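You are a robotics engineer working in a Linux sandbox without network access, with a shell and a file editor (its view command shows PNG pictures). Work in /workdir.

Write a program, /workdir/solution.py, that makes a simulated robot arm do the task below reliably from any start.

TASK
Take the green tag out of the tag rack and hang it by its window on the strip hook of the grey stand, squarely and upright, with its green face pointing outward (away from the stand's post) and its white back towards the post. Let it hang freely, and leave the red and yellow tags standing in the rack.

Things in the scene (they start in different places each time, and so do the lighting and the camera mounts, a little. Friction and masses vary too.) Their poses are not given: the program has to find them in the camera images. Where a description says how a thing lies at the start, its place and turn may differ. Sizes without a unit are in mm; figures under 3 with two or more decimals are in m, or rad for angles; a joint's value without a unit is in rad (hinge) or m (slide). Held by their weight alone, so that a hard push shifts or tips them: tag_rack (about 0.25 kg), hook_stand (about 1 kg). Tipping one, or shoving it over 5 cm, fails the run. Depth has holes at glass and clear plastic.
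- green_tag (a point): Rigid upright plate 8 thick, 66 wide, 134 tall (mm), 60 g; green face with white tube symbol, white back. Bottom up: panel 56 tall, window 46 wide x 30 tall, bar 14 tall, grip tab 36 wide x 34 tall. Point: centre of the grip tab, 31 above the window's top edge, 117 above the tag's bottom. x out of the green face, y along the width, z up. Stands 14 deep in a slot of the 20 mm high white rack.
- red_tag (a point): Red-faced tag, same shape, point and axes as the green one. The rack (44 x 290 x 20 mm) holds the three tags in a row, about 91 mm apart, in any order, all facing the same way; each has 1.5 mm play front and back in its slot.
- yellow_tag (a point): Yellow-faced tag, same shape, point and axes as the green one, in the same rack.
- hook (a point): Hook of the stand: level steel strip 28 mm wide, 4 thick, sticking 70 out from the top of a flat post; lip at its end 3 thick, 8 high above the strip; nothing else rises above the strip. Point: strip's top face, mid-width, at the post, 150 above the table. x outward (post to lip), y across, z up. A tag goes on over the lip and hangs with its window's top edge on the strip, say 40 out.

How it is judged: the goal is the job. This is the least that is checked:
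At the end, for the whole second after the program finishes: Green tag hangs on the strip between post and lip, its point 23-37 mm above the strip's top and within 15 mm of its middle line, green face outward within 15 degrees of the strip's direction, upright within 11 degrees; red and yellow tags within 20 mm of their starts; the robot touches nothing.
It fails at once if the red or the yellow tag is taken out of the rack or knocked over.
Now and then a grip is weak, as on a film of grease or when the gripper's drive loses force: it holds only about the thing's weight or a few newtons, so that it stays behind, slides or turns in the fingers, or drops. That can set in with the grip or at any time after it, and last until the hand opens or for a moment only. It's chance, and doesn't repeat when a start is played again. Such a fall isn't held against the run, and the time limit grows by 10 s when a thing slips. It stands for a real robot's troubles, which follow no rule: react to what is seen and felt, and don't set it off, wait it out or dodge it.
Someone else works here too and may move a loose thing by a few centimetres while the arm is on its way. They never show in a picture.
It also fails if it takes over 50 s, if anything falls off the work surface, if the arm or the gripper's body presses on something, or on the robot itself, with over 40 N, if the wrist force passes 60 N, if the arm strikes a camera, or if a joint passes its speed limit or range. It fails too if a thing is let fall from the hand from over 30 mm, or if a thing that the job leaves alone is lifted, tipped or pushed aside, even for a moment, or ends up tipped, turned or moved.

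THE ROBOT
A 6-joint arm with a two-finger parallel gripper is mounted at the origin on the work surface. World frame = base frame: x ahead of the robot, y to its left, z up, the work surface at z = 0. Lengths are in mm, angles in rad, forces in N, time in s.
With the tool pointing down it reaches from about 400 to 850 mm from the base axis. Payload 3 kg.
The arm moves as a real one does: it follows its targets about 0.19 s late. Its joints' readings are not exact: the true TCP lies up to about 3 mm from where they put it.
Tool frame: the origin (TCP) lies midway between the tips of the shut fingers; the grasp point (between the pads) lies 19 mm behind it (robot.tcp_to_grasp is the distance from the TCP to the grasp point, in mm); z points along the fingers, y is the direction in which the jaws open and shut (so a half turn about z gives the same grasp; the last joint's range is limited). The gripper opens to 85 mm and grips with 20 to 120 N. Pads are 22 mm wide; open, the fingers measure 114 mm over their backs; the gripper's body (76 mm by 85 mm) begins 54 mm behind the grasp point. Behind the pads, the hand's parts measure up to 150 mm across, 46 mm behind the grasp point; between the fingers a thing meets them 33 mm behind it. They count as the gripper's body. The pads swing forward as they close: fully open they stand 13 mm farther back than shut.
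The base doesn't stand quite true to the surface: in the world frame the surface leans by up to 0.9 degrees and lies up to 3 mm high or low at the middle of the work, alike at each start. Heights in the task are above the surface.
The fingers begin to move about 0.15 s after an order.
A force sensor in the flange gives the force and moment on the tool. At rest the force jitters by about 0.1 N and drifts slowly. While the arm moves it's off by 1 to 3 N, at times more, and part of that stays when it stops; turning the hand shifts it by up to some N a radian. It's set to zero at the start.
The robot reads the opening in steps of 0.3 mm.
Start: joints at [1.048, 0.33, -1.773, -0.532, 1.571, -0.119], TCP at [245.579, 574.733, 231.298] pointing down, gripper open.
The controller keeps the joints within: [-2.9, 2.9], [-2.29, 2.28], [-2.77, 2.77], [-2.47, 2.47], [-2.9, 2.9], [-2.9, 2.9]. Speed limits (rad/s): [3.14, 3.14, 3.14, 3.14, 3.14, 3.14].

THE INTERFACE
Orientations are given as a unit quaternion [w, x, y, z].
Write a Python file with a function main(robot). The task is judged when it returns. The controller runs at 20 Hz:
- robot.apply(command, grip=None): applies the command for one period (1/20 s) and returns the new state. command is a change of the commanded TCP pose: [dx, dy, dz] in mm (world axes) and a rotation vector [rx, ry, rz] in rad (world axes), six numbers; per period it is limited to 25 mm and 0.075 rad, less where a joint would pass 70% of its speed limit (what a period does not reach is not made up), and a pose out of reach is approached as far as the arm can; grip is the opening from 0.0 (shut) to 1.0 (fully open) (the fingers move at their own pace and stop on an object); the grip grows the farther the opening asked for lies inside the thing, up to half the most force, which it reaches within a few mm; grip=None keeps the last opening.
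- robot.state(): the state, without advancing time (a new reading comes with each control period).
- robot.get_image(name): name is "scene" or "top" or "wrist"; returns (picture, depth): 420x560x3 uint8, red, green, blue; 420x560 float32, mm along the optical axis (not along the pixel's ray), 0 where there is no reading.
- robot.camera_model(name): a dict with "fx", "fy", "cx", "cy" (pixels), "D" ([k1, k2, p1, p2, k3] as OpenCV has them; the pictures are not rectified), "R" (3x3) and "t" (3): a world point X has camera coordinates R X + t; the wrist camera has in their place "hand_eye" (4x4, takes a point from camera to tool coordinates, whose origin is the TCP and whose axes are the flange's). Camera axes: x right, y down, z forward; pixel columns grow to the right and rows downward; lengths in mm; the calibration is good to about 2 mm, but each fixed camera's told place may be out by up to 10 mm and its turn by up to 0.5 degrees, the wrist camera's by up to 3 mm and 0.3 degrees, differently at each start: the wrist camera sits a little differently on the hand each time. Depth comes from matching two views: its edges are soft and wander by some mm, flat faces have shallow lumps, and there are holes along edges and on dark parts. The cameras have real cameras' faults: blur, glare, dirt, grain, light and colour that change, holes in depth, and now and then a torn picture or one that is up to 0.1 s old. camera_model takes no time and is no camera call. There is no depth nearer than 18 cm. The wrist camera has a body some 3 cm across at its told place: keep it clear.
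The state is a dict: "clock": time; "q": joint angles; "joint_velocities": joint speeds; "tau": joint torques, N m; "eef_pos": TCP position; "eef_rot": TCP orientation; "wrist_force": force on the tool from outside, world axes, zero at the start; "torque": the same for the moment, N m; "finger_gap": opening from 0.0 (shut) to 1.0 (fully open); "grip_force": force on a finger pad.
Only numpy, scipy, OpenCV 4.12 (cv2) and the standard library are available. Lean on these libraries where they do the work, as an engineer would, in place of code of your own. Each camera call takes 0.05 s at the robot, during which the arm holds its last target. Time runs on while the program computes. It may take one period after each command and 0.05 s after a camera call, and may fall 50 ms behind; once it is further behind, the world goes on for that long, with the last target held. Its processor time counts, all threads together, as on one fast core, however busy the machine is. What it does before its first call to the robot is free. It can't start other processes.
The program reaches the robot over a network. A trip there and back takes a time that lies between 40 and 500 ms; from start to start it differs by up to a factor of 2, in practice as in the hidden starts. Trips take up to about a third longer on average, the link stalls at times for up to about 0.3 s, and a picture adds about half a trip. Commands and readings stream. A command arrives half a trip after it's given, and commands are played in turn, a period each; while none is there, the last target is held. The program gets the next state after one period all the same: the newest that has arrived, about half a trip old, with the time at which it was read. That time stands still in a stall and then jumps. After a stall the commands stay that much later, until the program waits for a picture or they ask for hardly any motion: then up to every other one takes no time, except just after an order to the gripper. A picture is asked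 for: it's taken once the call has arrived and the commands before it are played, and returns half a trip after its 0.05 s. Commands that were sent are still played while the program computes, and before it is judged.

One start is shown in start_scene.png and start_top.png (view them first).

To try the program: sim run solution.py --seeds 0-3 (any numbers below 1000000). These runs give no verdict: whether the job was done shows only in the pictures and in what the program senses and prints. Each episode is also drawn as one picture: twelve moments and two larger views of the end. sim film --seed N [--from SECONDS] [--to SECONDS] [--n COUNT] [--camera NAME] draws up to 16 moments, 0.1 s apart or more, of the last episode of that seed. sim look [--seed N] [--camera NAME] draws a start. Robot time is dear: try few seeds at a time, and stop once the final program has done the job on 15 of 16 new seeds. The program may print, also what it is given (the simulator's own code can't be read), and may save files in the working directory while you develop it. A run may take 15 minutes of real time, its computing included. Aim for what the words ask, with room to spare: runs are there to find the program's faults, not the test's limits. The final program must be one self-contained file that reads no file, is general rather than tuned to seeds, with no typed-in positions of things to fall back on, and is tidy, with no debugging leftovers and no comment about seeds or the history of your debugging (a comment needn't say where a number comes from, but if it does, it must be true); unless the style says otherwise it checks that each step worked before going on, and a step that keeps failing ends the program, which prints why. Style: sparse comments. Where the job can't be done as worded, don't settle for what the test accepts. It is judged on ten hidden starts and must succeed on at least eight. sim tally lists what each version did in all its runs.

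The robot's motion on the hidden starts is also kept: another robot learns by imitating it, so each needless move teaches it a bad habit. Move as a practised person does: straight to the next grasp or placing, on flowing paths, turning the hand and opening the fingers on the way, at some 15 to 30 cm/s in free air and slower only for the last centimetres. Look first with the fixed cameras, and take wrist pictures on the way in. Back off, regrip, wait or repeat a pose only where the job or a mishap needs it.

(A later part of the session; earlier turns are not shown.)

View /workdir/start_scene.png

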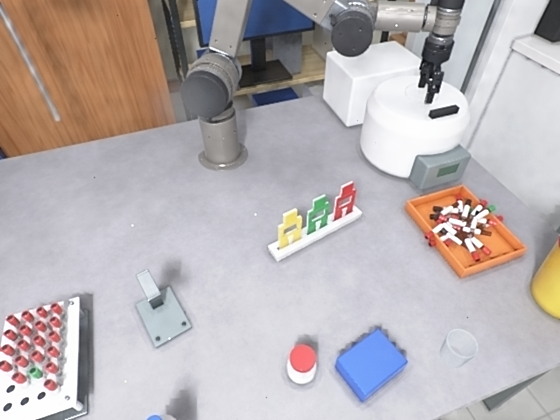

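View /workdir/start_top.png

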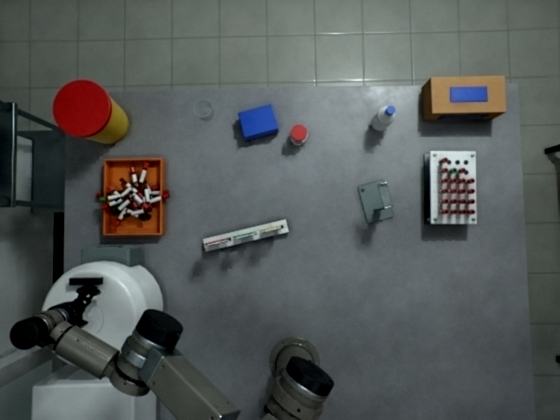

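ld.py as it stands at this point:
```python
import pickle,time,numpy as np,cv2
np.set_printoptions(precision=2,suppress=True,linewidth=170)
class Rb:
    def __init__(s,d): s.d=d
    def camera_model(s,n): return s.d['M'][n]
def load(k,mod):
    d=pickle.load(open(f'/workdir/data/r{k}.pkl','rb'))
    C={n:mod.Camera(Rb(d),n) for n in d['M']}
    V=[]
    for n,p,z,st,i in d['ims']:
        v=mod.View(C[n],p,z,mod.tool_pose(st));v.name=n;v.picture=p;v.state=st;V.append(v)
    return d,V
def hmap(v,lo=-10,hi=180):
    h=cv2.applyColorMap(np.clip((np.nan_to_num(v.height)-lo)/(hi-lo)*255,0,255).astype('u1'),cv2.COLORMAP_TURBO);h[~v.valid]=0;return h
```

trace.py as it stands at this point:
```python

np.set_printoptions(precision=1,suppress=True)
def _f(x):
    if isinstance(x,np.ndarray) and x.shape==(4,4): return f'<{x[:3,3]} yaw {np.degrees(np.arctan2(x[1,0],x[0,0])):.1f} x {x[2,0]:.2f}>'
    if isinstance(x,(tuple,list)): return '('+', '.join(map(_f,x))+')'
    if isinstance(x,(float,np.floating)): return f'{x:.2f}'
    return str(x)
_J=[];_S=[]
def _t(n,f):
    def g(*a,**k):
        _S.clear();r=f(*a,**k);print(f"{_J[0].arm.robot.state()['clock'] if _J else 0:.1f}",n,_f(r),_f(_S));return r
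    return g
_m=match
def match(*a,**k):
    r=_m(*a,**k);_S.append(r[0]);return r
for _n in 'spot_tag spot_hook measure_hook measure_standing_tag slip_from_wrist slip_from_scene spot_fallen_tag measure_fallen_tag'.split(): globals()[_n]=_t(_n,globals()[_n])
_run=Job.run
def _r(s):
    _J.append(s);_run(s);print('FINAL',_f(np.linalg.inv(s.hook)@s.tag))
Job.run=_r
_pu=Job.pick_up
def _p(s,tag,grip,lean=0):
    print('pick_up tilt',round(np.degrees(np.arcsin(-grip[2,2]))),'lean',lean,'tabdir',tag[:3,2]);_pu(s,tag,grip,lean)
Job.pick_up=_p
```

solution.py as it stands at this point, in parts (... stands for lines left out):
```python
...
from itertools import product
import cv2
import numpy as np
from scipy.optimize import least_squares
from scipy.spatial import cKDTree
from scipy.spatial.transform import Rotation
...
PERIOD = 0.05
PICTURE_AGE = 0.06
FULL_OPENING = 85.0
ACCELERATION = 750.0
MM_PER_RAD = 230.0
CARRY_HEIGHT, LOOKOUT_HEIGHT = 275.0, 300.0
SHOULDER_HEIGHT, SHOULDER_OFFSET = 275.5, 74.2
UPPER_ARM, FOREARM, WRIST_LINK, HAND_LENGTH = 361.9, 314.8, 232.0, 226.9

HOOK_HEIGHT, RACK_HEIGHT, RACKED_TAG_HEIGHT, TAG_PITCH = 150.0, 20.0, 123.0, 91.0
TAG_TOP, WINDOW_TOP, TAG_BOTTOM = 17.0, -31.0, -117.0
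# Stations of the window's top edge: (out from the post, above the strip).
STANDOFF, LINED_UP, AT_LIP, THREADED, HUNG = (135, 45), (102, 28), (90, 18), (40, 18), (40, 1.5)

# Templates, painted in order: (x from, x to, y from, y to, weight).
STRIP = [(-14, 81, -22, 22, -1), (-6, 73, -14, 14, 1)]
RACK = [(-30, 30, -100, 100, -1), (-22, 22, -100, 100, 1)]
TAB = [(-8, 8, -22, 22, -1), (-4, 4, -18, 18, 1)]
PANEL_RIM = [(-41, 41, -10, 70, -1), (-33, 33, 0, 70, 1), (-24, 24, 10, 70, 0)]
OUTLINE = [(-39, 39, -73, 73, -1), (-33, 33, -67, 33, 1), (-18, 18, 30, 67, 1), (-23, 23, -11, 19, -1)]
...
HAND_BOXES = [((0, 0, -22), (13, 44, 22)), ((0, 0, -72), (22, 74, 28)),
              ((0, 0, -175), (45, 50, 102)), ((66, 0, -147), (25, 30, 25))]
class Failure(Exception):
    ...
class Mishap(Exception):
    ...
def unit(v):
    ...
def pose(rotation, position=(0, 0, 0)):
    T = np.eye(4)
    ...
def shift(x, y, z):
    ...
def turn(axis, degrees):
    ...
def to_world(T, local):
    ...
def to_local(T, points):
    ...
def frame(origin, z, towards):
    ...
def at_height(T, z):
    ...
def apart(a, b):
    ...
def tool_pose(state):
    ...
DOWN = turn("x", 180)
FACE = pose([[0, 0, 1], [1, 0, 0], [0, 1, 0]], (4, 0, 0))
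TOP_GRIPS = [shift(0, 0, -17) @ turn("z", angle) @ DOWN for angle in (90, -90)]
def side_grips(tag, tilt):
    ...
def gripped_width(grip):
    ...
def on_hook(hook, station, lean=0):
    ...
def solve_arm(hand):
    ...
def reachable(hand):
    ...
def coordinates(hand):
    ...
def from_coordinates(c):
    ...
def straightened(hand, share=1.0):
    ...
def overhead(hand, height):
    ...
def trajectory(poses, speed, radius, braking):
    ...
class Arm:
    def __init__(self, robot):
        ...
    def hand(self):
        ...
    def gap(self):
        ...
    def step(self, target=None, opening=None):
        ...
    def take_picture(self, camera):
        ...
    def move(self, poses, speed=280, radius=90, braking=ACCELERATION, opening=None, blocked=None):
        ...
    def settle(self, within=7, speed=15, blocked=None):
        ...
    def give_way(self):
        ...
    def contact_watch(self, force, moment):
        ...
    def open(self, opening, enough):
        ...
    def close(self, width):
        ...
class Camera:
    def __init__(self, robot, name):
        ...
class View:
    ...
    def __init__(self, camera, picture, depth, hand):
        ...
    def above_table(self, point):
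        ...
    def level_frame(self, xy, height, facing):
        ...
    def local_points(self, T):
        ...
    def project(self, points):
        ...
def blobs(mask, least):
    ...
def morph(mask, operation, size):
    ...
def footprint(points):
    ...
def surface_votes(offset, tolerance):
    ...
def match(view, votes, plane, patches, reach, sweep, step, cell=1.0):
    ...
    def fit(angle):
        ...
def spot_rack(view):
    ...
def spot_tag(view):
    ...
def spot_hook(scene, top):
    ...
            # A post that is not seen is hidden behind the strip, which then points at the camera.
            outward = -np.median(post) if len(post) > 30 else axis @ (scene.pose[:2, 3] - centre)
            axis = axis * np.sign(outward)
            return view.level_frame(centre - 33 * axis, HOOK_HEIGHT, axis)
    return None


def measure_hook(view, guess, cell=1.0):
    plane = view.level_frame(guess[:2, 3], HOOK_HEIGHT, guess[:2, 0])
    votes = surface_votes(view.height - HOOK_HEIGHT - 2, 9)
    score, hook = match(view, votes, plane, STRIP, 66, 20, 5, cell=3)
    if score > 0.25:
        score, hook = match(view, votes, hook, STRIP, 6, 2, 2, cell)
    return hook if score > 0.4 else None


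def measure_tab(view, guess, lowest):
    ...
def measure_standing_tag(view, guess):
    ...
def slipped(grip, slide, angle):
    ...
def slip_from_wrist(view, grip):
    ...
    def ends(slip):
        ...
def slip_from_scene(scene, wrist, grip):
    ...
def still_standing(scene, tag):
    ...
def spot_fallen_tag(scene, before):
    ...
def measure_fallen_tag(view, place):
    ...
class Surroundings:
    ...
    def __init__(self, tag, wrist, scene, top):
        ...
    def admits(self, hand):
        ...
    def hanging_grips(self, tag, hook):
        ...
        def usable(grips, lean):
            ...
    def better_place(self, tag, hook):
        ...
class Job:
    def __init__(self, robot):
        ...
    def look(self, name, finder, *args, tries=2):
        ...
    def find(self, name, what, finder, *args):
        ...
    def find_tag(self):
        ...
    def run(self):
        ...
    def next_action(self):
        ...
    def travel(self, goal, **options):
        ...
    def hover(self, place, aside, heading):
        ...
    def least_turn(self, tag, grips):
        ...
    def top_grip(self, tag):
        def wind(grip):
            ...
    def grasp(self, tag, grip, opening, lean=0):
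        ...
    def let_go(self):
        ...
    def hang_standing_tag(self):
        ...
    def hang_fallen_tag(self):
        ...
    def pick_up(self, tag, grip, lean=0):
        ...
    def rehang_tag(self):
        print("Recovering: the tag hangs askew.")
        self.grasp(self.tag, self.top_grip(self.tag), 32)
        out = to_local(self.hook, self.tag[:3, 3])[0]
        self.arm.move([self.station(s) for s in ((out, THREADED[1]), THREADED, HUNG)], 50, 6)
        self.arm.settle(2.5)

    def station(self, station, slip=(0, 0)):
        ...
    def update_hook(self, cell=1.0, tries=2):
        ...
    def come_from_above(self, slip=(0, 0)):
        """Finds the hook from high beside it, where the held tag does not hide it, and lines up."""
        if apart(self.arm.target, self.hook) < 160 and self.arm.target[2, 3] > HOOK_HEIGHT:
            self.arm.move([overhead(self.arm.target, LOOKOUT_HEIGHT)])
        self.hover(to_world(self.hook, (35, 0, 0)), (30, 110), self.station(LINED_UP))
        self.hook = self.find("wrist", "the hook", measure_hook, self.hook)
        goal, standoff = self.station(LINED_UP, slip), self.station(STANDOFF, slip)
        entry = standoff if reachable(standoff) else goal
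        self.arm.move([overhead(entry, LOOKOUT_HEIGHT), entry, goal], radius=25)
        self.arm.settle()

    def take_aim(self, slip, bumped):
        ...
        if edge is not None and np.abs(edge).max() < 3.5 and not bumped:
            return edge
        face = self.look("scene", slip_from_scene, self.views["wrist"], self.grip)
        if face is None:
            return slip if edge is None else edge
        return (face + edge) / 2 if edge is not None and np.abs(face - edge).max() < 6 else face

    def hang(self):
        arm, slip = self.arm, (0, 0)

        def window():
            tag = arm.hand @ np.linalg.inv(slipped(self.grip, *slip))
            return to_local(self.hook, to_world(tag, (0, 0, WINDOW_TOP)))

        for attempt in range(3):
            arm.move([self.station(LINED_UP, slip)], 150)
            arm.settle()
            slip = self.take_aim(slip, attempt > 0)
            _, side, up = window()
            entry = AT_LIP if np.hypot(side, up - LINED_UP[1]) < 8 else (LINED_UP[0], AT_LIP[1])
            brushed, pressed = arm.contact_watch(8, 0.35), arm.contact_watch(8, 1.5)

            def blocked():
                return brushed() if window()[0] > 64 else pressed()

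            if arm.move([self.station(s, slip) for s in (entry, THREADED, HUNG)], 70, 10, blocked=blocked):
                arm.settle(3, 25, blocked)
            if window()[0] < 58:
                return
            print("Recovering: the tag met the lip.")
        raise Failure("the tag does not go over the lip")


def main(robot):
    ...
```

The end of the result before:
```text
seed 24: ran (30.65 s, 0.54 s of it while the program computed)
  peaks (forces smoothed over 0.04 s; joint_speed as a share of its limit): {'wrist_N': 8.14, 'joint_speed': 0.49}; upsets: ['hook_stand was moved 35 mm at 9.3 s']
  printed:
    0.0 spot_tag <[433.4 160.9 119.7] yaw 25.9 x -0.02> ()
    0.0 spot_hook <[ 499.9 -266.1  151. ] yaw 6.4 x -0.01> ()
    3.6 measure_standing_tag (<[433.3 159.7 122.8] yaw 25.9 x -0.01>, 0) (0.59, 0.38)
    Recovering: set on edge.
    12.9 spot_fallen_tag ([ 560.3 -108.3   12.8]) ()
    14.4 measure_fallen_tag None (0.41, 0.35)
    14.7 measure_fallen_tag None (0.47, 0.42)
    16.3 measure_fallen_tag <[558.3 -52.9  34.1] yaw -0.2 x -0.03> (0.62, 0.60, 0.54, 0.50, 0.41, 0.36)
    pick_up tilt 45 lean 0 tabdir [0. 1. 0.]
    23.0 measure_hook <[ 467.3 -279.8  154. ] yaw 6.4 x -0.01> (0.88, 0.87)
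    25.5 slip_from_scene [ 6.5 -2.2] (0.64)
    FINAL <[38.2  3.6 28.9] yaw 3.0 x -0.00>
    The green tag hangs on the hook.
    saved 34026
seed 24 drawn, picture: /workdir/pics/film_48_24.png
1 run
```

```bash
cd /workdir; python3 - <<'E'
import ast,re
s=open('solution.py').read();t=ast.parse(s)
N={n.name for n in ast.walk(t) if isinstance(n,(ast.FunctionDef,ast.ClassDef))}|{n.id for n in ast.walk(t) if isinstance(n,ast.Name) and isinstance(n.ctx,ast.Store)}|{n.attr for n in ast.walk(t) if isinstance(n,ast.Attribute) and isinstance(n.ctx,ast.Store)}
print('unused',[n for n in N if len(re.findall(r'\b'+n+r'\b',s))<2],max(map(len,s.splitlines())));print(re.findall(r'print\(.*',s))
E
sim run solution.py --seeds 2000-2007
```

```text
unused ['main'] 119
['print(points):', 'print(seed + near[weight[:, i] > 0])', 'print(view.points[blob])', 'print(f"Recovering: {mishap}.")', 'print("Recovering: the grip is weak.")', 'print("Recovering: the tag hangs askew.")', 'print("Recovering: the tag met the lip.")', 'print("The green tag hangs on the hook.")', 'print(f"Stopped: {failure}.")']
seed 2000: ran (13.27 s, 0.28 s of it while the program computed)
  peaks (forces smoothed over 0.04 s; joint_speed as a share of its limit): {'wrist_N': 3.57, 'joint_speed': 0.31}; upsets: ['hook_stand was moved 18 mm at 7.3 s']
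  printed:
    The green tag hangs on the hook.
seed 2001: ran (14.32 s, 0.3 s of it while the program computed)
  peaks (forces smoothed over 0.04 s; joint_speed as a share of its limit): {'wrist_N': 2.13, 'joint_speed': 0.33}
  printed:
    The green tag hangs on the hook.
seed 2002: ran (13.52 s, 0.22 s of it while the program computed)
  peaks (forces smoothed over 0.04 s; joint_speed as a share of its limit): {'wrist_N': 2.33, 'joint_speed': 0.35}
  printed:
    The green tag hangs on the hook.
seed 2003: ran (13.85 s, 0.27 s of it while the program computed)
  peaks (forces smoothed over 0.04 s; joint_speed as a share of its limit): {'wrist_N': 2.89, 'joint_speed': 0.4}
  printed:
    The green tag hangs on the hook.
seed 2004: ran (14.52 s, 0.23 s of it while the program computed)
  peaks (forces smoothed over 0.04 s; joint_speed as a share of its limit): {'wrist_N': 2.36, 'joint_speed': 0.25}; upsets: ['hook_stand was moved 35 mm at 8.3 s']
  printed:
    The green tag hangs on the hook.
seed 2005: ran (13.83 s, 0.23 s of it while the program computed)
  peaks (forces smoothed over 0.04 s; joint_speed as a share of its limit): {'wrist_N': 3.88, 'joint_speed': 0.3}; upsets: ['hook_stand was moved 27 mm at 10.0 s']
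  printed:
    The green tag hangs on the hook.
seed 2006: ran (13.92 s, 0.27 s of it while the program computed)
  peaks (forces smoothed over 0.04 s; joint_speed as a share of its limit): {'wrist_N': 2.31, 'joint_speed': 0.35}; upsets: ['hook_stand was moved 24 mm at 4.9 s']
  printed:
    The green tag hangs on the hook.
seed 2007: ran (19.47 s, 0.23 s of it while the program computed)
  peaks (forces smoothed over 0.04 s; joint_speed as a share of its limit): {'wrist_N': 4.47, 'joint_speed': 0.25}; upsets: ['hook_stand was moved 34 mm at 8.8 s']
  printed:
    The green tag hangs on the hook.
seed 2000 drawn, picture: /workdir/pics/film_56_2000.png
seed 2001 drawn, picture: /workdir/pics/film_56_2001.png
seed 2002 drawn, picture: /workdir/pics/film_56_2002.png
seed 2003 drawn, picture: /workdir/pics/film_56_2003.png
seed 2004 drawn, picture: /workdir/pics/film_56_2004.png
seed 2005 drawn, picture: /workdir/pics/film_56_2005.png
seed 2006 drawn, picture: /workdir/pics/film_56_2006.png
seed 2007 drawn, picture: /workdir/pics/film_56_2007.png
8 run
```

```bash
cd /workdir; a=$(sim film --seed 2007 --from 7.6 --to 11.5 --n 12 --camera wrist | awk '{print $NF}'); b=$(sim film --seed 2005 --from 8.4 --to 11.7 --n 12 --camera wrist| awk '{print $NF}'); python3 -c "
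import cv2,numpy as np;cv2.imwrite('m.png',np.vstack([cv2.imread('$a'),cv2.imread('$b')]))"
```

View /workdir/m.png

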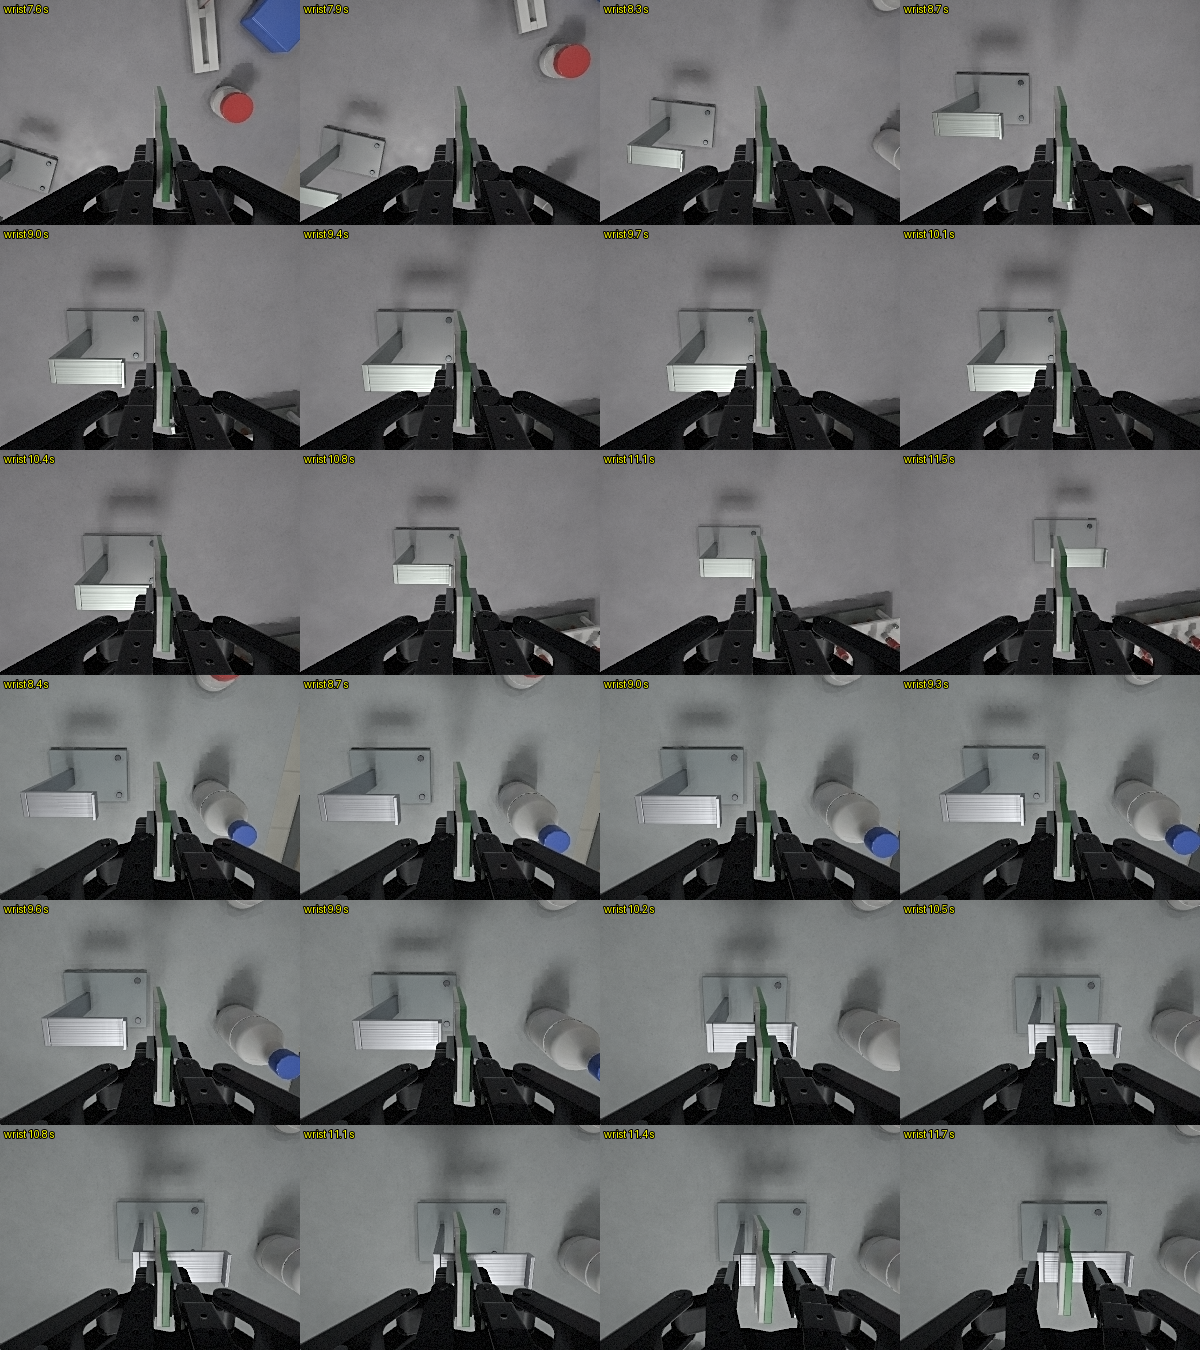

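```bash
cd /workdir; python3 -c "
from ld import *;import solution as S
for k in (21402,27424,19032,18113,21268):
    d,V=load(k,S);sc=[v for v in V if v.name=='scene'][0];H0=S.spot_hook(sc,sc)
    for v in V:
        if v.name=='wrist' and S.apart(v.hand,H0)<140 and v.state['grip_force']<1:
            H=S.measure_hook(v,H0)
            if H is None: continue
            x,y,z=v.local_points(H);m=(abs(x-20)<90)&(abs(y)<60)&(v.height>4)&(v.height<14)
            print(k,np.percentile(x[m],[.5,99.5]),np.percentile(y[m],[.5,99.5]),np.median(v.height[m]))
"
```

```text
21402 [-40.38  89.34] [-42.79  45.28] 7.8530836
27424 [-39.33  89.86] [-43.06  44.98] 7.8915353
19032 [-40.84  88.97] [-44.05  44.36] 7.8543057
18113 [-40.55  89.52] [-44.11  44.28] 7.786452
18113 [-40.   108.02] [-45.45  56.3 ] 7.9167843
18113 [-39.54  90.13] [-52.53  44.9 ] 8.003942
21268 [-39.7   97.65] [-52.59  43.89] 7.845126
21268 [-39.57  88.99] [-53.56  44.63] 7.835188
```

```bash
cd /workdir; python3 - <<'E'
s=open('solution.py').read()
def R(a,b):
    global s
    assert s.count(a)==1,(s.count(a),a)
    s=s.replace(a,b)
R("RACK = [(","BASE_PLATE = [(-48, 98, -53, 53, -1), (-40, 90, -45, 45, 1)]\nRACK = [(")
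R("HOOK_HEIGHT, RACK_HEIGHT, RACKED_TAG_HEIGHT, TAG_PITCH = 150.0, 20.0, 123.0, 91.0","HOOK_HEIGHT, BASE_HEIGHT = 150.0, 8.0\nRACK_HEIGHT, RACKED_TAG_HEIGHT, TAG_PITCH = 20.0, 123.0, 91.0")
R("def measure_hook(",'''def hook_from_base(view, guess):
    """The hook's pose from the stand's base plate, for when the strip is hidden or too near for depth."""
    plane = view.level_frame(guess[:2, 3], BASE_HEIGHT, guess[:2, 0])
    votes = surface_votes(view.height - BASE_HEIGHT, 4)
    _, base = match(view, votes, plane, BASE_PLATE, 60, 12, 6, cell=4)
    score, base = match(view, votes, base, BASE_PLATE, 6, 0, 3, cell=1.5)
    return base @ shift(0, 0, HOOK_HEIGHT - BASE_HEIGHT) if score > 0.25 else None


def measure_hook(''')
R("    return hook if score > 0.4 else None","    return hook if score > 0.45 else hook_from_base(view, guess)")
R('''        out = to_local(self.hook, self.tag[:3, 3])[0]
        self.arm.move([self.station(s) for s in ((out, THREADED[1]), THREADED, HUNG)], 50, 6)
''','''        self.reseat(to_local(self.hook, self.tag[:3, 3])[0])

    def reseat(self, out, slip=(0, 0)):
        self.arm.move([self.station(s, slip) for s in ((out, THREADED[1]), THREADED, HUNG)], 50, 6)
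''')
R("if window()[0] > 64 else","if window()[0] > THREADED[0] + 8 else")
R('''            if window()[0] < 58:
                return
            print("Recovering: the tag met the lip.")
''','''            hook = self.look("wrist", hook_from_base, self.hook)
            if hook is not None and apart(hook, self.hook) > 7:
                self.hook = hook
            out = window()[0]
            if out < 62:
                if not 18 < out < 55:
                    print("Recovering: the tag is not midway along the strip.")
                    self.reseat(out, slip)
                return
            print("Recovering: the tag did not go over the lip.")
''')
R('''            self.arm.move([overhead(self.arm.target, LOOKOUT_HEIGHT)])
''','''            back = shift(*20 * self.hook[:3, 0]) @ self.arm.target
            self.arm.move([back] * reachable(back) + [overhead(back, LOOKOUT_HEIGHT)], radius=10)
''')
R("[back] * reachable(back) + [overhead(back, LOOKOUT_HEIGHT)]","[back if reachable(back) else self.arm.target, overhead(back, LOOKOUT_HEIGHT)]")
R("arm.settle(3, 25, blocked)","arm.settle(5, 30, blocked)")
open('solution.py','w').write(s)
E
python3 -c "
from ld import *;import solution as S
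for k in (11372,13475,19824,22567,24731,31524,34026,3911,48447,9231,20150):
    d,V=load(k,S);sc=[v for v in V if v.name=='scene'][0];H0=S.spot_hook(sc,sc);print(k,end=' ')
    for v in V:
        if v.name=='wrist' and S.apart(v.hand,H0)<170 and v.state['grip_force']>1:
            H=S.measure_hook(v,H0);B=S.hook_from_base(v,H@S.shift(25,-20,0)@S.turn('z',4));E=np.linalg.inv(H)@B
            print(E[:2,3].round(1),round(np.degrees(E[1,0]),1),end=' | ')
    print()
"
sed -i 's/spot_hook measure_hook/spot_hook hook_from_base measure_hook/' trace.py; cat solution.py trace.py rec.py > run.py; sim run run.py --seeds 2005; sim run run.py --seeds 2007
cat > late.py <<'E'

_ta=Job.take_aim
def _tt(s,slip,b):
    r=_ta(s,slip,b)
    if not b: s.hook=s.hook@shift(*((35,0) if s.hook[1,3]<-300 else (22,-22)),0)
    return r
Job.take_aim=_tt
E
cat solution.py trace.py late.py rec.py > run.py; sim run run.py --seeds 25-26
```

```text
11372 [-0.2  1.5] -0.5 | [2.1 1.2] 1.0 | 
13475 [-0.1 -0.5] 1.7 | [4. 2.] -2.0 | 
19824 [-0.1  1.1] -0.5 | [-0.2  1.1] -1.3 | 
22567 [-0.2  1. ] 0.2 | [ 5.3 -0.4] 1.0 | 
24731 [1.1 0.2] -0.5 | [1.  1.6] -0.5 | 
31524 [-0.   0.3] 1.7 | [5.9 0.6] 1.7 | 
34026 [-2.6 -1.4] 1.7 | 
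3911 [1.8 0.2] 1.7 | [-0.3  1.1] -0.5 | 
48447 [0.4 0.6] 1.7 | [2.7 0.5] -0.5 | 
9231 [1.1 0.8] 1.7 | [0.9 0.3] -0.5 | [1.  0.3] 1.0 | 
20150 [-0.   1.8] -0.5 | [0.7 0. ] -0.5 | 
seed 2005: stopped at 11.63 s: the force at the wrist passed 60 N (11.63 s, 0.23 s of it while the program computed)
  peaks (forces smoothed over 0.04 s; joint_speed as a share of its limit): {'wrist_N': 60.58, 'joint_speed': 0.3}; upsets: ['hook_stand was moved 27 mm at 10.0 s']
  printed:
    0.0 spot_tag <[527.5 328.5 121.3] yaw 25.2 x -0.01> ()
    0.0 spot_hook <[ 590.6 -195.6  146.9] yaw 3.9 x -0.01> ()
    3.3 measure_standing_tag (<[531.2 323.2 121.6] yaw 24.2 x -0.01>, 0) (0.63, 0.27)
    8.3 measure_hook <[ 592.8 -198.6  153. ] yaw 1.4 x -0.01> (0.76, 0.79)
    9.2 measure_hook <[ 592.9 -201.6  152.1] yaw 3.9 x -0.01> (0.69, 0.69)
    9.2 slip_from_wrist [-0.2 -1.5] ()
    10.2 hook_from_base <[ 600.9 -220.6  152.3] yaw 3.9 x -0.01> (0.27, 0.30)
    Recovering: the tag is not midway along the strip.
seed 2005 drawn, picture: /workdir/pics/film_57_2005.png
1 run
seed 2007: ran (14.68 s, 0.17 s of it while the program computed)
  peaks (forces smoothed over 0.04 s; joint_speed as a share of its limit): {'wrist_N': 4.03, 'joint_speed': 0.25}; upsets: ['hook_stand was moved 34 mm at 8.7 s']
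  printed:
    0.0 spot_tag <[676.1  97.2 121.1] yaw 21.8 x -0.01> ()
    0.0 spot_hook <[ 345.2 -239.2  154.6] yaw -6.6 x -0.01> ()
    4.2 measure_standing_tag (<[688.1  96.  119.5] yaw 21.8 x -0.01>, 0) (0.56, 0.34)
    8.7 measure_hook <[ 354.5 -237.2  152.7] yaw -6.6 x -0.01> (0.78, 0.79)
    9.7 hook_from_base <[ 373.8 -264.1  152.1] yaw -6.6 x -0.01> (0.31, 0.31)
    9.7 measure_hook <[ 373.8 -264.1  152.1] yaw -6.6 x -0.01> (0.31, 0.31)
    9.7 slip_from_wrist [-0.2 -0.9] ()
    11.7 hook_from_base <[ 374.5 -264.7  152.6] yaw -6.6 x -0.01> (0.47, 0.47)
    FINAL <[44.2  1.4 31.4] yaw -2.0 x -0.00>
    The green tag hangs on the hook.
    saved 1706
seed 2007 drawn, picture: /workdir/pics/film_58_2007.png
1 run
seed 25: ran (17.15 s, 0.38 s of it while the program computed)
  peaks (forces smoothed over 0.04 s; joint_speed as a share of its limit): {'wrist_N': 22.42, 'joint_speed': 0.34}
  printed:
    0.0 spot_tag <[465.4  82.8 119.6] yaw -5.3 x -0.01> ()
    0.0 spot_hook <[ 590.9 -326.3  148.1] yaw -8.0 x -0.01> ()
    3.8 measure_standing_tag (<[469.1  82.8 124.1] yaw -4.3 x -0.01>, 0) (0.62, 0.42)
    8.7 measure_hook <[ 591.7 -320.4  157.8] yaw -8.0 x -0.01> (0.79, 0.79)
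    9.7 measure_hook <[ 592.3 -323.5  154. ] yaw -8.0 x -0.01> (0.68, 0.67)
    9.7 slip_from_wrist [-0.2 -1.5] ()
    11.4 hook_from_base <[ 593.1 -322.9  154. ] yaw -8.0 x -0.01> (0.42, 0.43)
    Recovering: the tag did not go over the lip.
    12.4 measure_hook <[ 593.  -323.9  154. ] yaw -7.0 x -0.01> (0.70, 0.68)
    12.4 slip_from_wrist [-0.2 -1.5] ()
    12.6 slip_from_scene [1.1 0. ] (0.65)
    14.4 hook_from_base <[ 593.3 -323.1  153.7] yaw -7.0 x -0.01> (0.47, 0.50)
    FINAL <[38.2  1.  30.2] yaw -0.0 x -0.00>
    The green tag hangs on the hook.
    saved 24731
seed 26: ran (16.3 s, 0.38 s of it while the program computed)
  peaks (forces smoothed over 0.04 s; joint_speed as a share of its limit): {'wrist_N': 2.93, 'joint_speed': 0.32}
  printed:
    0.0 spot_tag <[482.8 366.9 116.8] yaw 23.7 x -0.01> ()
    0.0 spot_hook <[ 573.3 -105.1  144.8] yaw 23.6 x -0.01> ()
    3.1 measure_standing_tag (<[489.6 355.4 122.2] yaw 22.7 x -0.01>, 0) (0.57, 0.26)
    7.7 measure_hook <[ 574.2 -114.5  151.8] yaw 23.6 x -0.02> (0.77, 0.79)
    8.7 measure_hook <[ 574.9 -116.4  152.2] yaw 24.1 x -0.01> (0.68, 0.69)
    8.7 slip_from_wrist [-0.2 -0.9] ()
    10.3 hook_from_base <[ 567.  -118.8  153.7] yaw 24.1 x -0.01> (0.52, 0.51)
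    Recovering: the tag did not go over the lip.
    11.3 measure_hook <[ 564.7 -121.   152.5] yaw 24.1 x -0.01> (0.71, 0.70)
    11.3 slip_from_wrist [-0.6 -0.8] ()
    11.5 slip_from_scene [2.3 1.5] (0.56)
    13.4 hook_from_base <[ 564.6 -119.5  152.2] yaw 24.1 x -0.01> (0.50, 0.51)
    FINAL <[40.1  0.2 30.4] yaw -0.0 x -0.00>
    The green tag hangs on the hook.
    saved 19824
seed 25 drawn, picture: /workdir/pics/film_60_25.png
seed 26 drawn, picture: /workdir/pics/film_60_26.png
2 run
```

```bash
cd /workdir; a=$(sim film --seed 2005 --from 9.8 --to 11.6 --n 16 --camera wrist | awk '{print $NF}'); cp $a m.png
```

View /workdir/m.png

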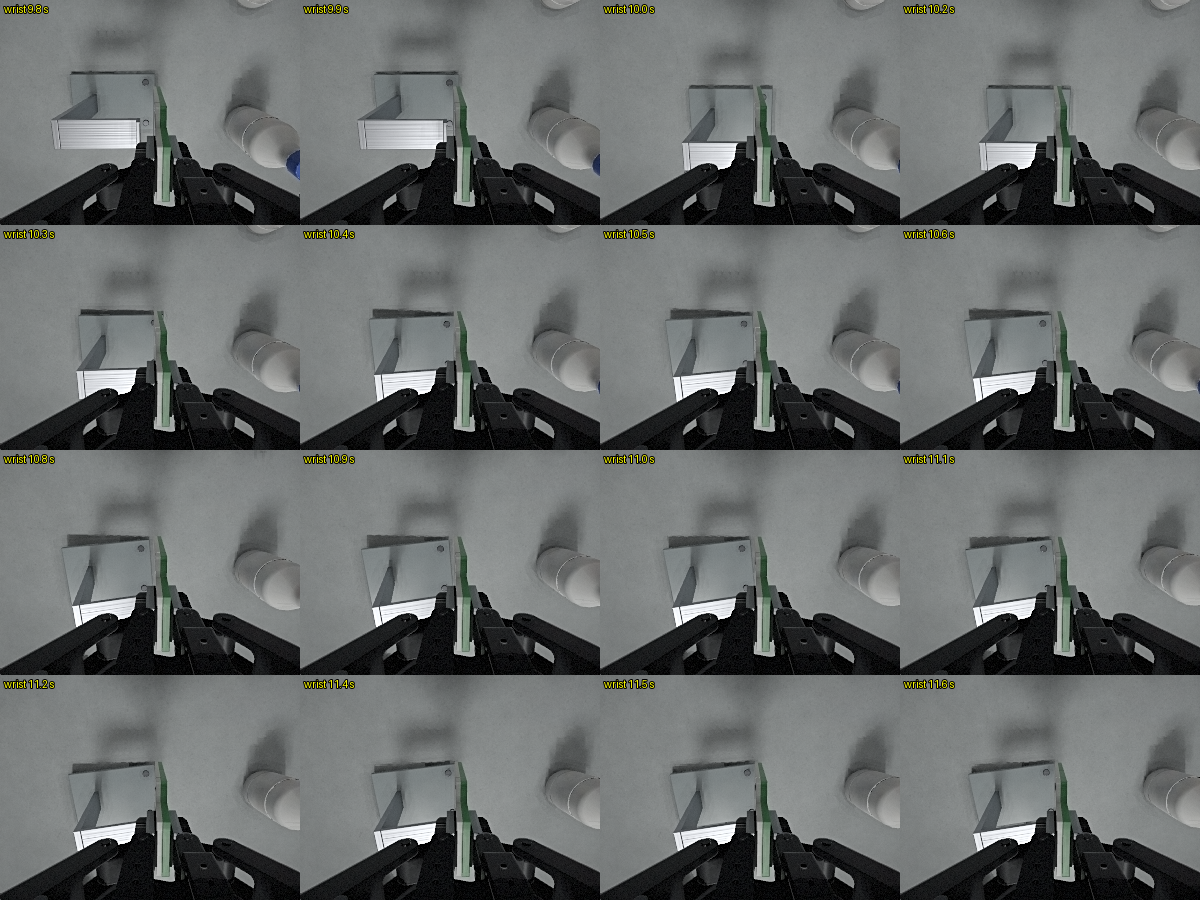

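```bash
cd /workdir; python3 - <<'E'
s=open('solution.py').read()
a,b=s.index('    def hang(self):'),s.index('def main(')
s=s[:a]+'''    def window(self, slip):
        """The middle of the window's top edge, in the hook's frame."""
        tag = self.arm.hand @ np.linalg.inv(slipped(self.grip, *slip))
        return to_local(self.hook, to_world(tag, (0, 0, WINDOW_TOP)))

    def thread(self, slip):
        """Takes the window over the lip and down onto the strip; tells whether it got there."""
        arm = self.arm
        _, side, up = self.window(slip)
        entry = AT_LIP if np.hypot(side, up - LINED_UP[1]) < 8 else (LINED_UP[0], AT_LIP[1])
        brushed, pressed = arm.contact_watch(8, 0.35), arm.contact_watch(8, 1.5)

        def going_in():
            return self.window(slip)[0] > THREADED[0] + 10

        def blocked():
            return brushed() if going_in() else pressed()

        if arm.move([self.station(s, slip) for s in (entry, THREADED, HUNG)], 70, 10, blocked=blocked):
            arm.settle(5, 30, blocked)
        if going_in():
            return False
        hook = self.look("wrist", hook_from_base, self.hook)
        if hook is not None and apart(hook, self.hook) > 7:
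            self.hook = hook
        out, side, _ = self.window(slip)
        return out < 62 and abs(side) < 13 and (18 < out < 55 or self.reseat(out, slip))

    def hang(self):
        slip, retreat = (0, 0), []
        for attempt in range(3):
            self.arm.move(retreat + [self.station(LINED_UP, slip)], 150, 8)
            self.arm.settle()
            slip = self.take_aim(slip, attempt > 0)
            if self.thread(slip):
                return
            print("Recovering: the tag did not go over the lip.")
            out, _, up = self.window(slip)
            raised = shift(0, 0, THREADED[1] - up) @ self.arm.target
            retreat = [raised, shift(*self.hook[:3, 0] * (LINED_UP[0] - out)) @ raised]
        raise Failure("the tag does not go over the lip")


'''+s[b:]
a='''        self.arm.move([self.station(s, slip) for s in ((out, THREADED[1]), THREADED, HUNG)], 50, 6)
        self.arm.settle(2.5)
'''
assert a in s
s=s.replace(a,'''        """Lifts the held tag and sets it down midway along the strip; tells whether it got there."""
        pressed = self.arm.contact_watch(8, 1.5)
        path = [self.station(s, slip) for s in ((out, THREADED[1]), THREADED, HUNG)]
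        if self.arm.move(path, 50, 6, blocked=pressed):
            self.arm.settle(2.5, blocked=pressed)
        return np.linalg.norm(self.window(slip) - (HUNG[0], 0, HUNG[1])) < 8
''')
s=s.replace('''        pressed = self.arm.contact_watch(8, 1.5)
        path = [self.station(s, slip) for s in ((out, THREADED[1]), THREADED, HUNG)]
        if self.arm.move(path, 50, 6, blocked=pressed):''','''        self.arm.move([self.station((out, THREADED[1]), slip)], 50)
        pressed = self.arm.contact_watch(8, 1.5)
        if self.arm.move([self.station(THREADED, slip), self.station(HUNG, slip)], 50, 6, blocked=pressed):''')
open('solution.py','w').write(s)
E
cat solution.py trace.py rec.py > run.py; for i in 1 2 3; do sim run run.py --seeds 2005 | grep -v spot_; done; cat solution.py trace.py late.py rec.py > run.py; sim run run.py --seeds 25 | grep -v spot_;cat solution.py trace.py bump.py rec.py > run.py; sim run run.py --seeds 143 | grep -v spot_
```

```text
seed 2005: ran (15.57 s, 0.16 s of it while the program computed)
  peaks (forces smoothed over 0.04 s; joint_speed as a share of its limit): {'wrist_N': 5.05, 'joint_speed': 0.3}; upsets: ['hook_stand was moved 27 mm at 9.9 s']
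  printed:
    3.2 measure_standing_tag (<[530.9 323.6 121.5] yaw 24.2 x -0.01>, 0) (0.62, 0.27)
    8.2 measure_hook <[ 593.  -200.5  153.1] yaw 3.9 x -0.01> (0.77, 0.79)
    9.2 measure_hook <[ 593.  -201.5  152.1] yaw 3.9 x -0.01> (0.68, 0.69)
    9.2 slip_from_wrist [-1.2 -1.7] ()
    10.9 hook_from_base <[ 619.9 -202.2  151.2] yaw 3.9 x -0.01> (0.53, 0.51)
    FINAL <[42.9  1.  31.3] yaw -0.0 x 0.00>
    The green tag hangs on the hook.
    saved 56605
seed 2005 drawn, picture: /workdir/pics/film_61_2005.png
1 run
seed 2005: ran (24.37 s, 0.33 s of it while the program computed)
  peaks (forces smoothed over 0.04 s; joint_speed as a share of its limit): {'wrist_N': 29.36, 'joint_speed': 0.44}; upsets: ['hook_stand was moved 27 mm at 10.0 s']
  printed:
    3.2 measure_standing_tag (<[531.3 323.2 121.6] yaw 24.2 x -0.01>, 0) (0.63, 0.28)
    8.3 measure_hook <[ 593.1 -198.8  154. ] yaw 4.8 x -0.01> (0.78, 0.79)
    9.2 measure_hook <[ 592.3 -201.9  152.1] yaw 3.8 x -0.01> (0.70, 0.68)
    9.2 slip_from_wrist [-0.3 -1.8] ()
    Recovering: the tag did not go over the lip.
    11.3 hook_from_base None (0.21, 0.24)
    11.3 measure_hook None (0.21, 0.24)
    11.4 hook_from_base None (0.22, 0.25)
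    11.4 measure_hook None (0.22, 0.25)
    14.1 measure_hook <[ 658.2 -257.9  152.3] yaw 17.6 x -0.01> (0.57, 0.56)
    16.4 slip_from_wrist [-1.  -4.2] ()
    16.6 slip_from_scene [-0.2 -3. ] (0.55)
    Recovering: the tag did not go over the lip.
    17.7 measure_hook <[ 661.7 -258.9  151.7] yaw 17.6 x -0.01> (0.53, 0.52)
    17.7 slip_from_wrist [-0.5 -3.9] ()
    17.8 slip_from_scene [-0.8 -3. ] (0.58)
    19.6 hook_from_base <[ 683.1 -250.9  151.8] yaw 17.6 x -0.01> (0.47, 0.49)
    FINAL <[42.6  0.2 31.6] yaw -0.0 x 0.00>
    The green tag hangs on the hook.
    saved 56605
seed 2005 drawn, picture: /workdir/pics/film_62_2005.png
1 run
seed 2005: ran (24.37 s, 0.37 s of it while the program computed)
  peaks (forces smoothed over 0.04 s; joint_speed as a share of its limit): {'wrist_N': 29.36, 'joint_speed': 0.44}; upsets: ['hook_stand was moved 27 mm at 10.0 s']
  printed:
    3.2 measure_standing_tag (<[531.3 323.2 121.6] yaw 24.2 x -0.01>, 0) (0.63, 0.28)
    8.3 measure_hook <[ 593.1 -198.8  154. ] yaw 4.8 x -0.01> (0.78, 0.79)
    9.2 measure_hook <[ 592.3 -201.9  152.1] yaw 3.8 x -0.01> (0.70, 0.68)
    9.2 slip_from_wrist [-0.3 -1.8] ()
    Recovering: the tag did not go over the lip.
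    11.3 hook_from_base None (0.21, 0.24)
    11.3 measure_hook None (0.21, 0.24)
    11.4 hook_from_base None (0.22, 0.25)
    11.4 measure_hook None (0.22, 0.25)
    14.1 measure_hook <[ 658.2 -257.9  152.3] yaw 17.6 x -0.01> (0.57, 0.56)
    16.4 slip_from_wrist [-1.  -4.2] ()
    16.6 slip_from_scene [-0.2 -3. ] (0.55)
    Recovering: the tag did not go over the lip.
    17.7 measure_hook <[ 661.7 -258.9  151.7] yaw 17.6 x -0.01> (0.53, 0.52)
    17.7 slip_from_wrist [-0.5 -3.9] ()
    17.8 slip_from_scene [-0.8 -3. ] (0.58)
    19.6 hook_from_base <[ 683.1 -251.   151.8] yaw 17.6 x -0.01> (0.48, 0.49)
    FINAL <[42.5  0.2 30.3] yaw -0.0 x -0.00>
    The green tag hangs on the hook.
    saved 56605
seed 2005 drawn, picture: /workdir/pics/film_63_2005.png
1 run
seed 25: ran (17.1 s, 0.26 s of it while the program computed)
  peaks (forces smoothed over 0.04 s; joint_speed as a share of its limit): {'wrist_N': 11.32, 'joint_speed': 0.34}
  printed:
    3.7 measure_standing_tag (<[469.8  82.3 124.1] yaw -3.7 x -0.01>, 0) (0.65, 0.42)
    8.6 measure_hook <[ 593.7 -324.5  153.2] yaw -9.5 x -0.01> (0.73, 0.76)
    9.5 measure_hook <[ 592.8 -324.3  154.2] yaw -5.8 x -0.01> (0.69, 0.70)
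    9.5 slip_from_wrist [ 0.3 -1.5] ()
    11.2 hook_from_base <[ 592.  -323.4  154.4] yaw -5.8 x -0.01> (0.40, 0.42)
    Recovering: the tag did not go over the lip.
    12.3 measure_hook <[ 590.9 -324.3  153.8] yaw -5.8 x -0.01> (0.68, 0.68)
    12.3 slip_from_wrist [ 0.3 -1.2] ()
    12.5 slip_from_scene [2.3 0. ] (0.63)
    14.2 hook_from_base <[ 591.3 -322.6  153.8] yaw -5.8 x -0.01> (0.48, 0.49)
    FINAL <[38.4  0.9 30.6] yaw -0.0 x 0.00>
    The green tag hangs on the hook.
    saved 24731
seed 25 drawn, picture: /workdir/pics/film_64_25.png
1 run
seed 143: ran (23.95 s, 0.27 s of it while the program computed)
  peaks (forces smoothed over 0.04 s; joint_speed as a share of its limit): {'wrist_N': 9.16, 'joint_speed': 0.3}
  printed:
    3.0 measure_standing_tag (<[422.4 308.6 120.3] yaw -3.0 x -0.01>, 0) (0.60, 0.25)
    8.2 measure_hook <[ 412.6 -256.2  149.8] yaw -1.2 x -0.01> (0.81, 0.82)
    9.2 measure_hook <[ 412.6 -256.2  152. ] yaw -1.2 x -0.01> (0.62, 0.62)
    9.2 slip_from_wrist [59.7 -3.4] ()
    9.4 slip_from_scene [-1.5 -0. ] (0.75)
    Recovering: the tag did not go over the lip.
    11.4 measure_hook <[ 394.6 -255.8  153. ] yaw -1.2 x -0.01> (0.70, 0.69)
    11.4 slip_from_wrist [60.2 -3.7] ()
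    11.7 slip_from_scene [-2.4  0. ] (0.76)
    13.9 hook_from_base <[ 393.6 -254.5  152.2] yaw -1.2 x -0.01> (0.47, 0.49)
    Recovering: the tag hangs askew.
    FINAL <[41.5  0.7 29.9] yaw -0.0 x -0.00>
    The green tag hangs on the hook.
    saved 50855
seed 143 drawn, picture: /workdir/pics/film_65_143.png
1 run
```

```bash
cd /workdir; a=$(sim film --seed 2005 --from 9.8 --to 11.3 --n 16 --camera wrist | awk '{print $NF}'); cp $a m.png; python3 -c "
from ld import *
d=pickle.load(open(f'data/r56605.pkl','rb'));c=np.cumsum([l[0][:3] for l in d['log']],0)+d['ims'][0][3]['eef_pos']
for cc,(_,g,s) in zip(c,d['log']):
    if 9.85<s['clock']<11.1: print(s['clock'],cc,s['eef_pos'],s['wrist_force'],s['torque'])
"
```

View /workdir/m.png

```text
9.8583 [ 660.48 -196.69  183.26] [ 676.26 -195.53  184.6 ] [ 0.2  -0.18 -0.58] [-0.03 -0.01  0.01]
9.9 [ 657.1  -196.92  183.29] [ 673.64 -195.79  184.31] [ 0.23  0.6  -0.31] [-0.03 -0.01  0.  ]
9.9583 [ 653.72 -197.14  183.32] [ 669.87 -196.09  184.11] [ 0.16  0.08 -0.19] [-0.02 -0.01  0.01]
9.9917 [ 650.33 -197.37  183.35] [ 667.95 -196.4   184.56] [-0.53 -0.51  5.41] [-0.12  0.17 -0.02]
10.0583 [ 646.95 -197.6   183.37] [ 664.05 -196.99  185.57] [-0.27  1.21 12.8 ] [-0.02  0.09  0.  ]
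10.1083 [ 655.5  -197.29  184.47] [ 661.06 -197.36  186.33] [-2.66  0.27 15.58] [-0.15  0.49 -0.04]
10.1583 [ 664.06 -196.99  185.57] [ 658.09 -197.68  187.09] [-2.22  0.46 18.42] [-0.21  0.52 -0.04]
10.2083 [ 664.17 -196.98  184.71] [ 655.86 -198.05  187.83] [-2.06  0.33 21.78] [-0.3   0.33 -0.01]
10.2583 [ 665.84 -196.87  182.81] [ 655.85 -198.17  188.44] [-1.28  2.78 39.23] [-0.3   0.2  -0.01]
10.3083 [ 670.03 -196.59  181.78] [ 656.84 -198.66  189.52] [-0.3   0.01  6.2 ] [-0.06 -0.1   0.03]
10.3583 [ 676.1  -196.18  181.66] [ 658.76 -199.46  190.26] [-0.86  0.48  7.36] [-0.02 -0.05  0.  ]
10.4083 [ 683.28 -195.7   181.6 ] [ 661.18 -200.51  190.89] [-2.3   1.56 15.39] [-0.05  0.34 -0.03]
10.4583 [ 689.84 -195.26  181.55] [ 664.1  -201.79  191.48] [-3.01  1.25 22.4 ] [-0.29  0.49 -0.04]
10.4917 [ 694.67 -194.93  181.71] [ 666.58 -202.62  191.84] [-0.25  1.64 22.09] [-0.37 -0.08  0.07]
10.5583 [ 697.35 -194.68  183.19] [ 672.51 -202.94  191.58] [-7.04  2.54 20.24] [-0.35  1.52 -0.23]
10.6083 [ 697.61 -194.51  186.16] [ 677.8  -202.93  191.4 ] [-7.66  3.63 26.97] [-0.59  1.71 -0.26]
10.6583 [ 695.98 -194.44  189.89] [ 682.96 -202.74  191.07] [-7.16  1.59 23.31] [-1.    1.47 -0.22]
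10.7083 [ 694.8 -194.4  192.2] [ 687.33 -202.48  190.92] [-5.14 -0.44 17.63] [-1.16  1.03 -0.14]
10.75 [ 694.4  -194.39  192.98] [ 689.83 -202.2   190.99] [-2.04 -1.16  9.43] [-1.14  0.49 -0.12]
10.7833 [ 694.4  -194.39  192.98] [ 690.88 -201.9   191.06] [-0.14 -1.66  1.25] [-1.23  0.14  0.01]
10.7833 [ 694.4  -194.39  192.98] [ 690.88 -201.9   191.06] [-0.14 -1.66  1.25] [-1.23  0.14  0.01]
10.9083 [ 694.4  -194.39  192.98] [ 691.88 -199.92  192.47] [ 0.77 -1.02 -5.69] [-0.57  0.01  0.03]
10.9583 [ 694.4  -194.39  192.98] [ 692.32 -198.81  193.09] [ 0.14 -0.99 -6.2 ] [-0.36  0.01  0.03]
11.0083 [ 694.4  -194.39  192.98] [ 692.82 -197.58  193.56] [-0.08  0.16 -6.5 ] [-0.33  0.03  0.03]
11.05 [ 694.4  -194.39  192.98] [ 693.17 -196.76  193.89] [-0.49 -0.33 -7.  ] [-0.29  0.03  0.03]
```

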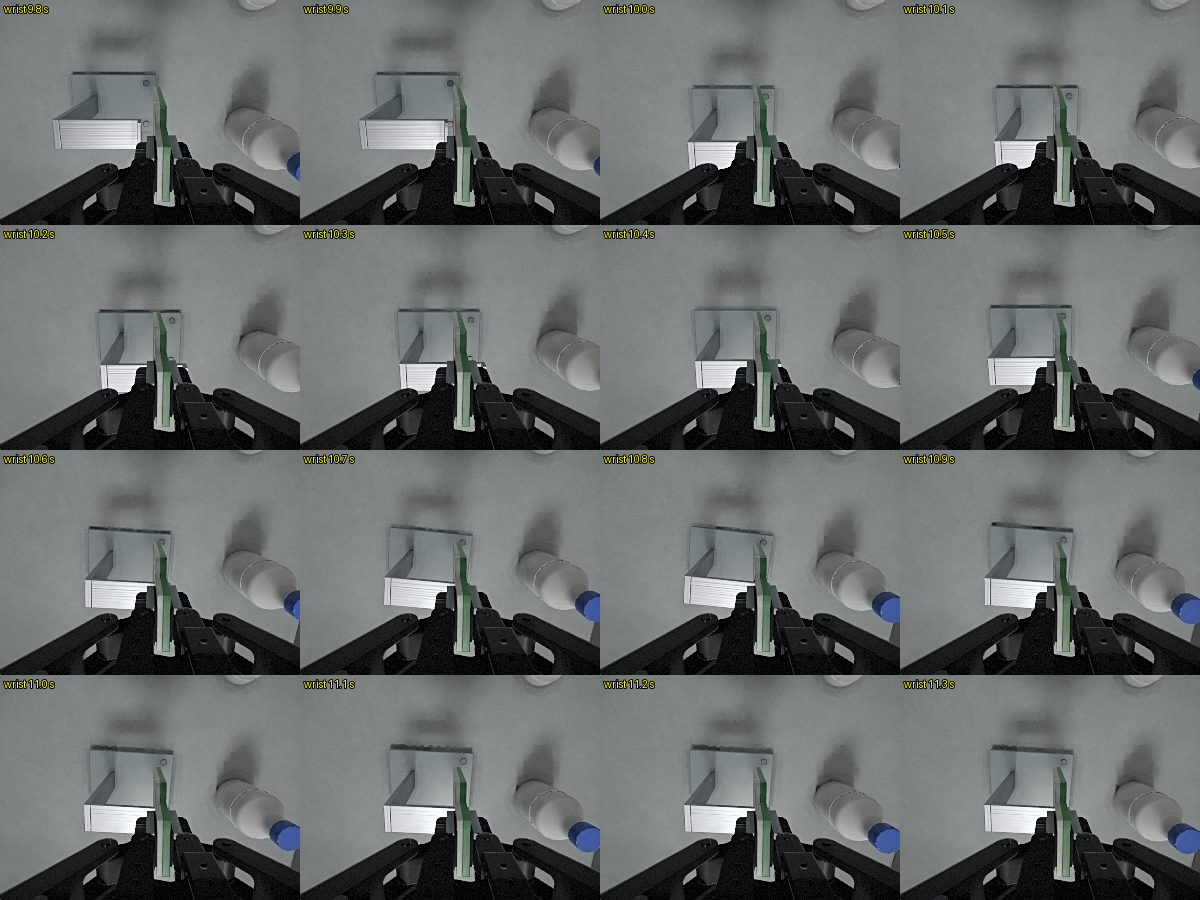

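```bash
cd /workdir; python3 - <<'E'
s=open('solution.py').read()
def R(a,b):
    global s
    assert s.count(a)==1,(s.count(a),a)
    s=s.replace(a,b)
R('''        if going_in():
            return False
''','''        stopped_short = going_in()
''')
R("        return out < 62 and abs(side) < 13 and (18 < out < 55 or self.reseat(out, slip))","        if stopped_short or out > 62 or abs(side) > 13:\n            return False\n        return 18 < out < 55 or self.reseat(out, slip)")
R("BASE_HEIGHT) if score > 0.25","BASE_HEIGHT) if score > 0.18")
open('solution.py','w').write(s)
E
cat solution.py trace.py rec.py > run.py; for i in 1 2; do sim run run.py --seeds 2005 | grep -v spot_; done
```

```text
seed 2005: ran (15.67 s, 0.23 s of it while the program computed)
  peaks (forces smoothed over 0.04 s; joint_speed as a share of its limit): {'wrist_N': 5.2, 'joint_speed': 0.3}; upsets: ['hook_stand was moved 27 mm at 9.9 s']
  printed:
    3.2 measure_standing_tag (<[531.1 323.2 120.8] yaw 24.2 x -0.01>, 0) (0.64, 0.28)
    8.2 measure_hook <[ 593.1 -198.9  152.8] yaw 2.3 x -0.01> (0.77, 0.78)
    9.2 measure_hook <[ 593.2 -201.9  152.1] yaw 4.3 x -0.01> (0.69, 0.69)
    9.2 slip_from_wrist [-1.2 -1.4] ()
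    11.0 hook_from_base <[ 619.9 -201.   152.2] yaw 4.3 x -0.01> (0.53, 0.52)
    FINAL <[43.3  1.3 30.1] yaw -0.0 x -0.00>
    The green tag hangs on the hook.
    saved 56605
seed 2005 drawn, picture: /workdir/pics/film_66_2005.png
1 run
seed 2005: ran (15.57 s, 0.17 s of it while the program computed)
  peaks (forces smoothed over 0.04 s; joint_speed as a share of its limit): {'wrist_N': 4.87, 'joint_speed': 0.3}; upsets: ['hook_stand was moved 27 mm at 9.9 s']
  printed:
    3.2 measure_standing_tag (<[531.2 323.4 121.5] yaw 24.2 x -0.01>, 0) (0.63, 0.26)
    8.2 measure_hook <[ 593.  -200.5  153.1] yaw 3.9 x -0.01> (0.77, 0.79)
    9.2 measure_hook <[ 593.  -201.5  152.1] yaw 3.9 x -0.01> (0.68, 0.69)
    9.2 slip_from_wrist [-0.7 -1.5] ()
    10.9 hook_from_base <[ 619.8 -200.7  151.2] yaw 3.9 x -0.01> (0.53, 0.52)
    FINAL <[43.3  1.  31.2] yaw -0.0 x 0.00>
    The green tag hangs on the hook.
    saved 56605
seed 2005 drawn, picture: /workdir/pics/film_67_2005.png
1 run
```

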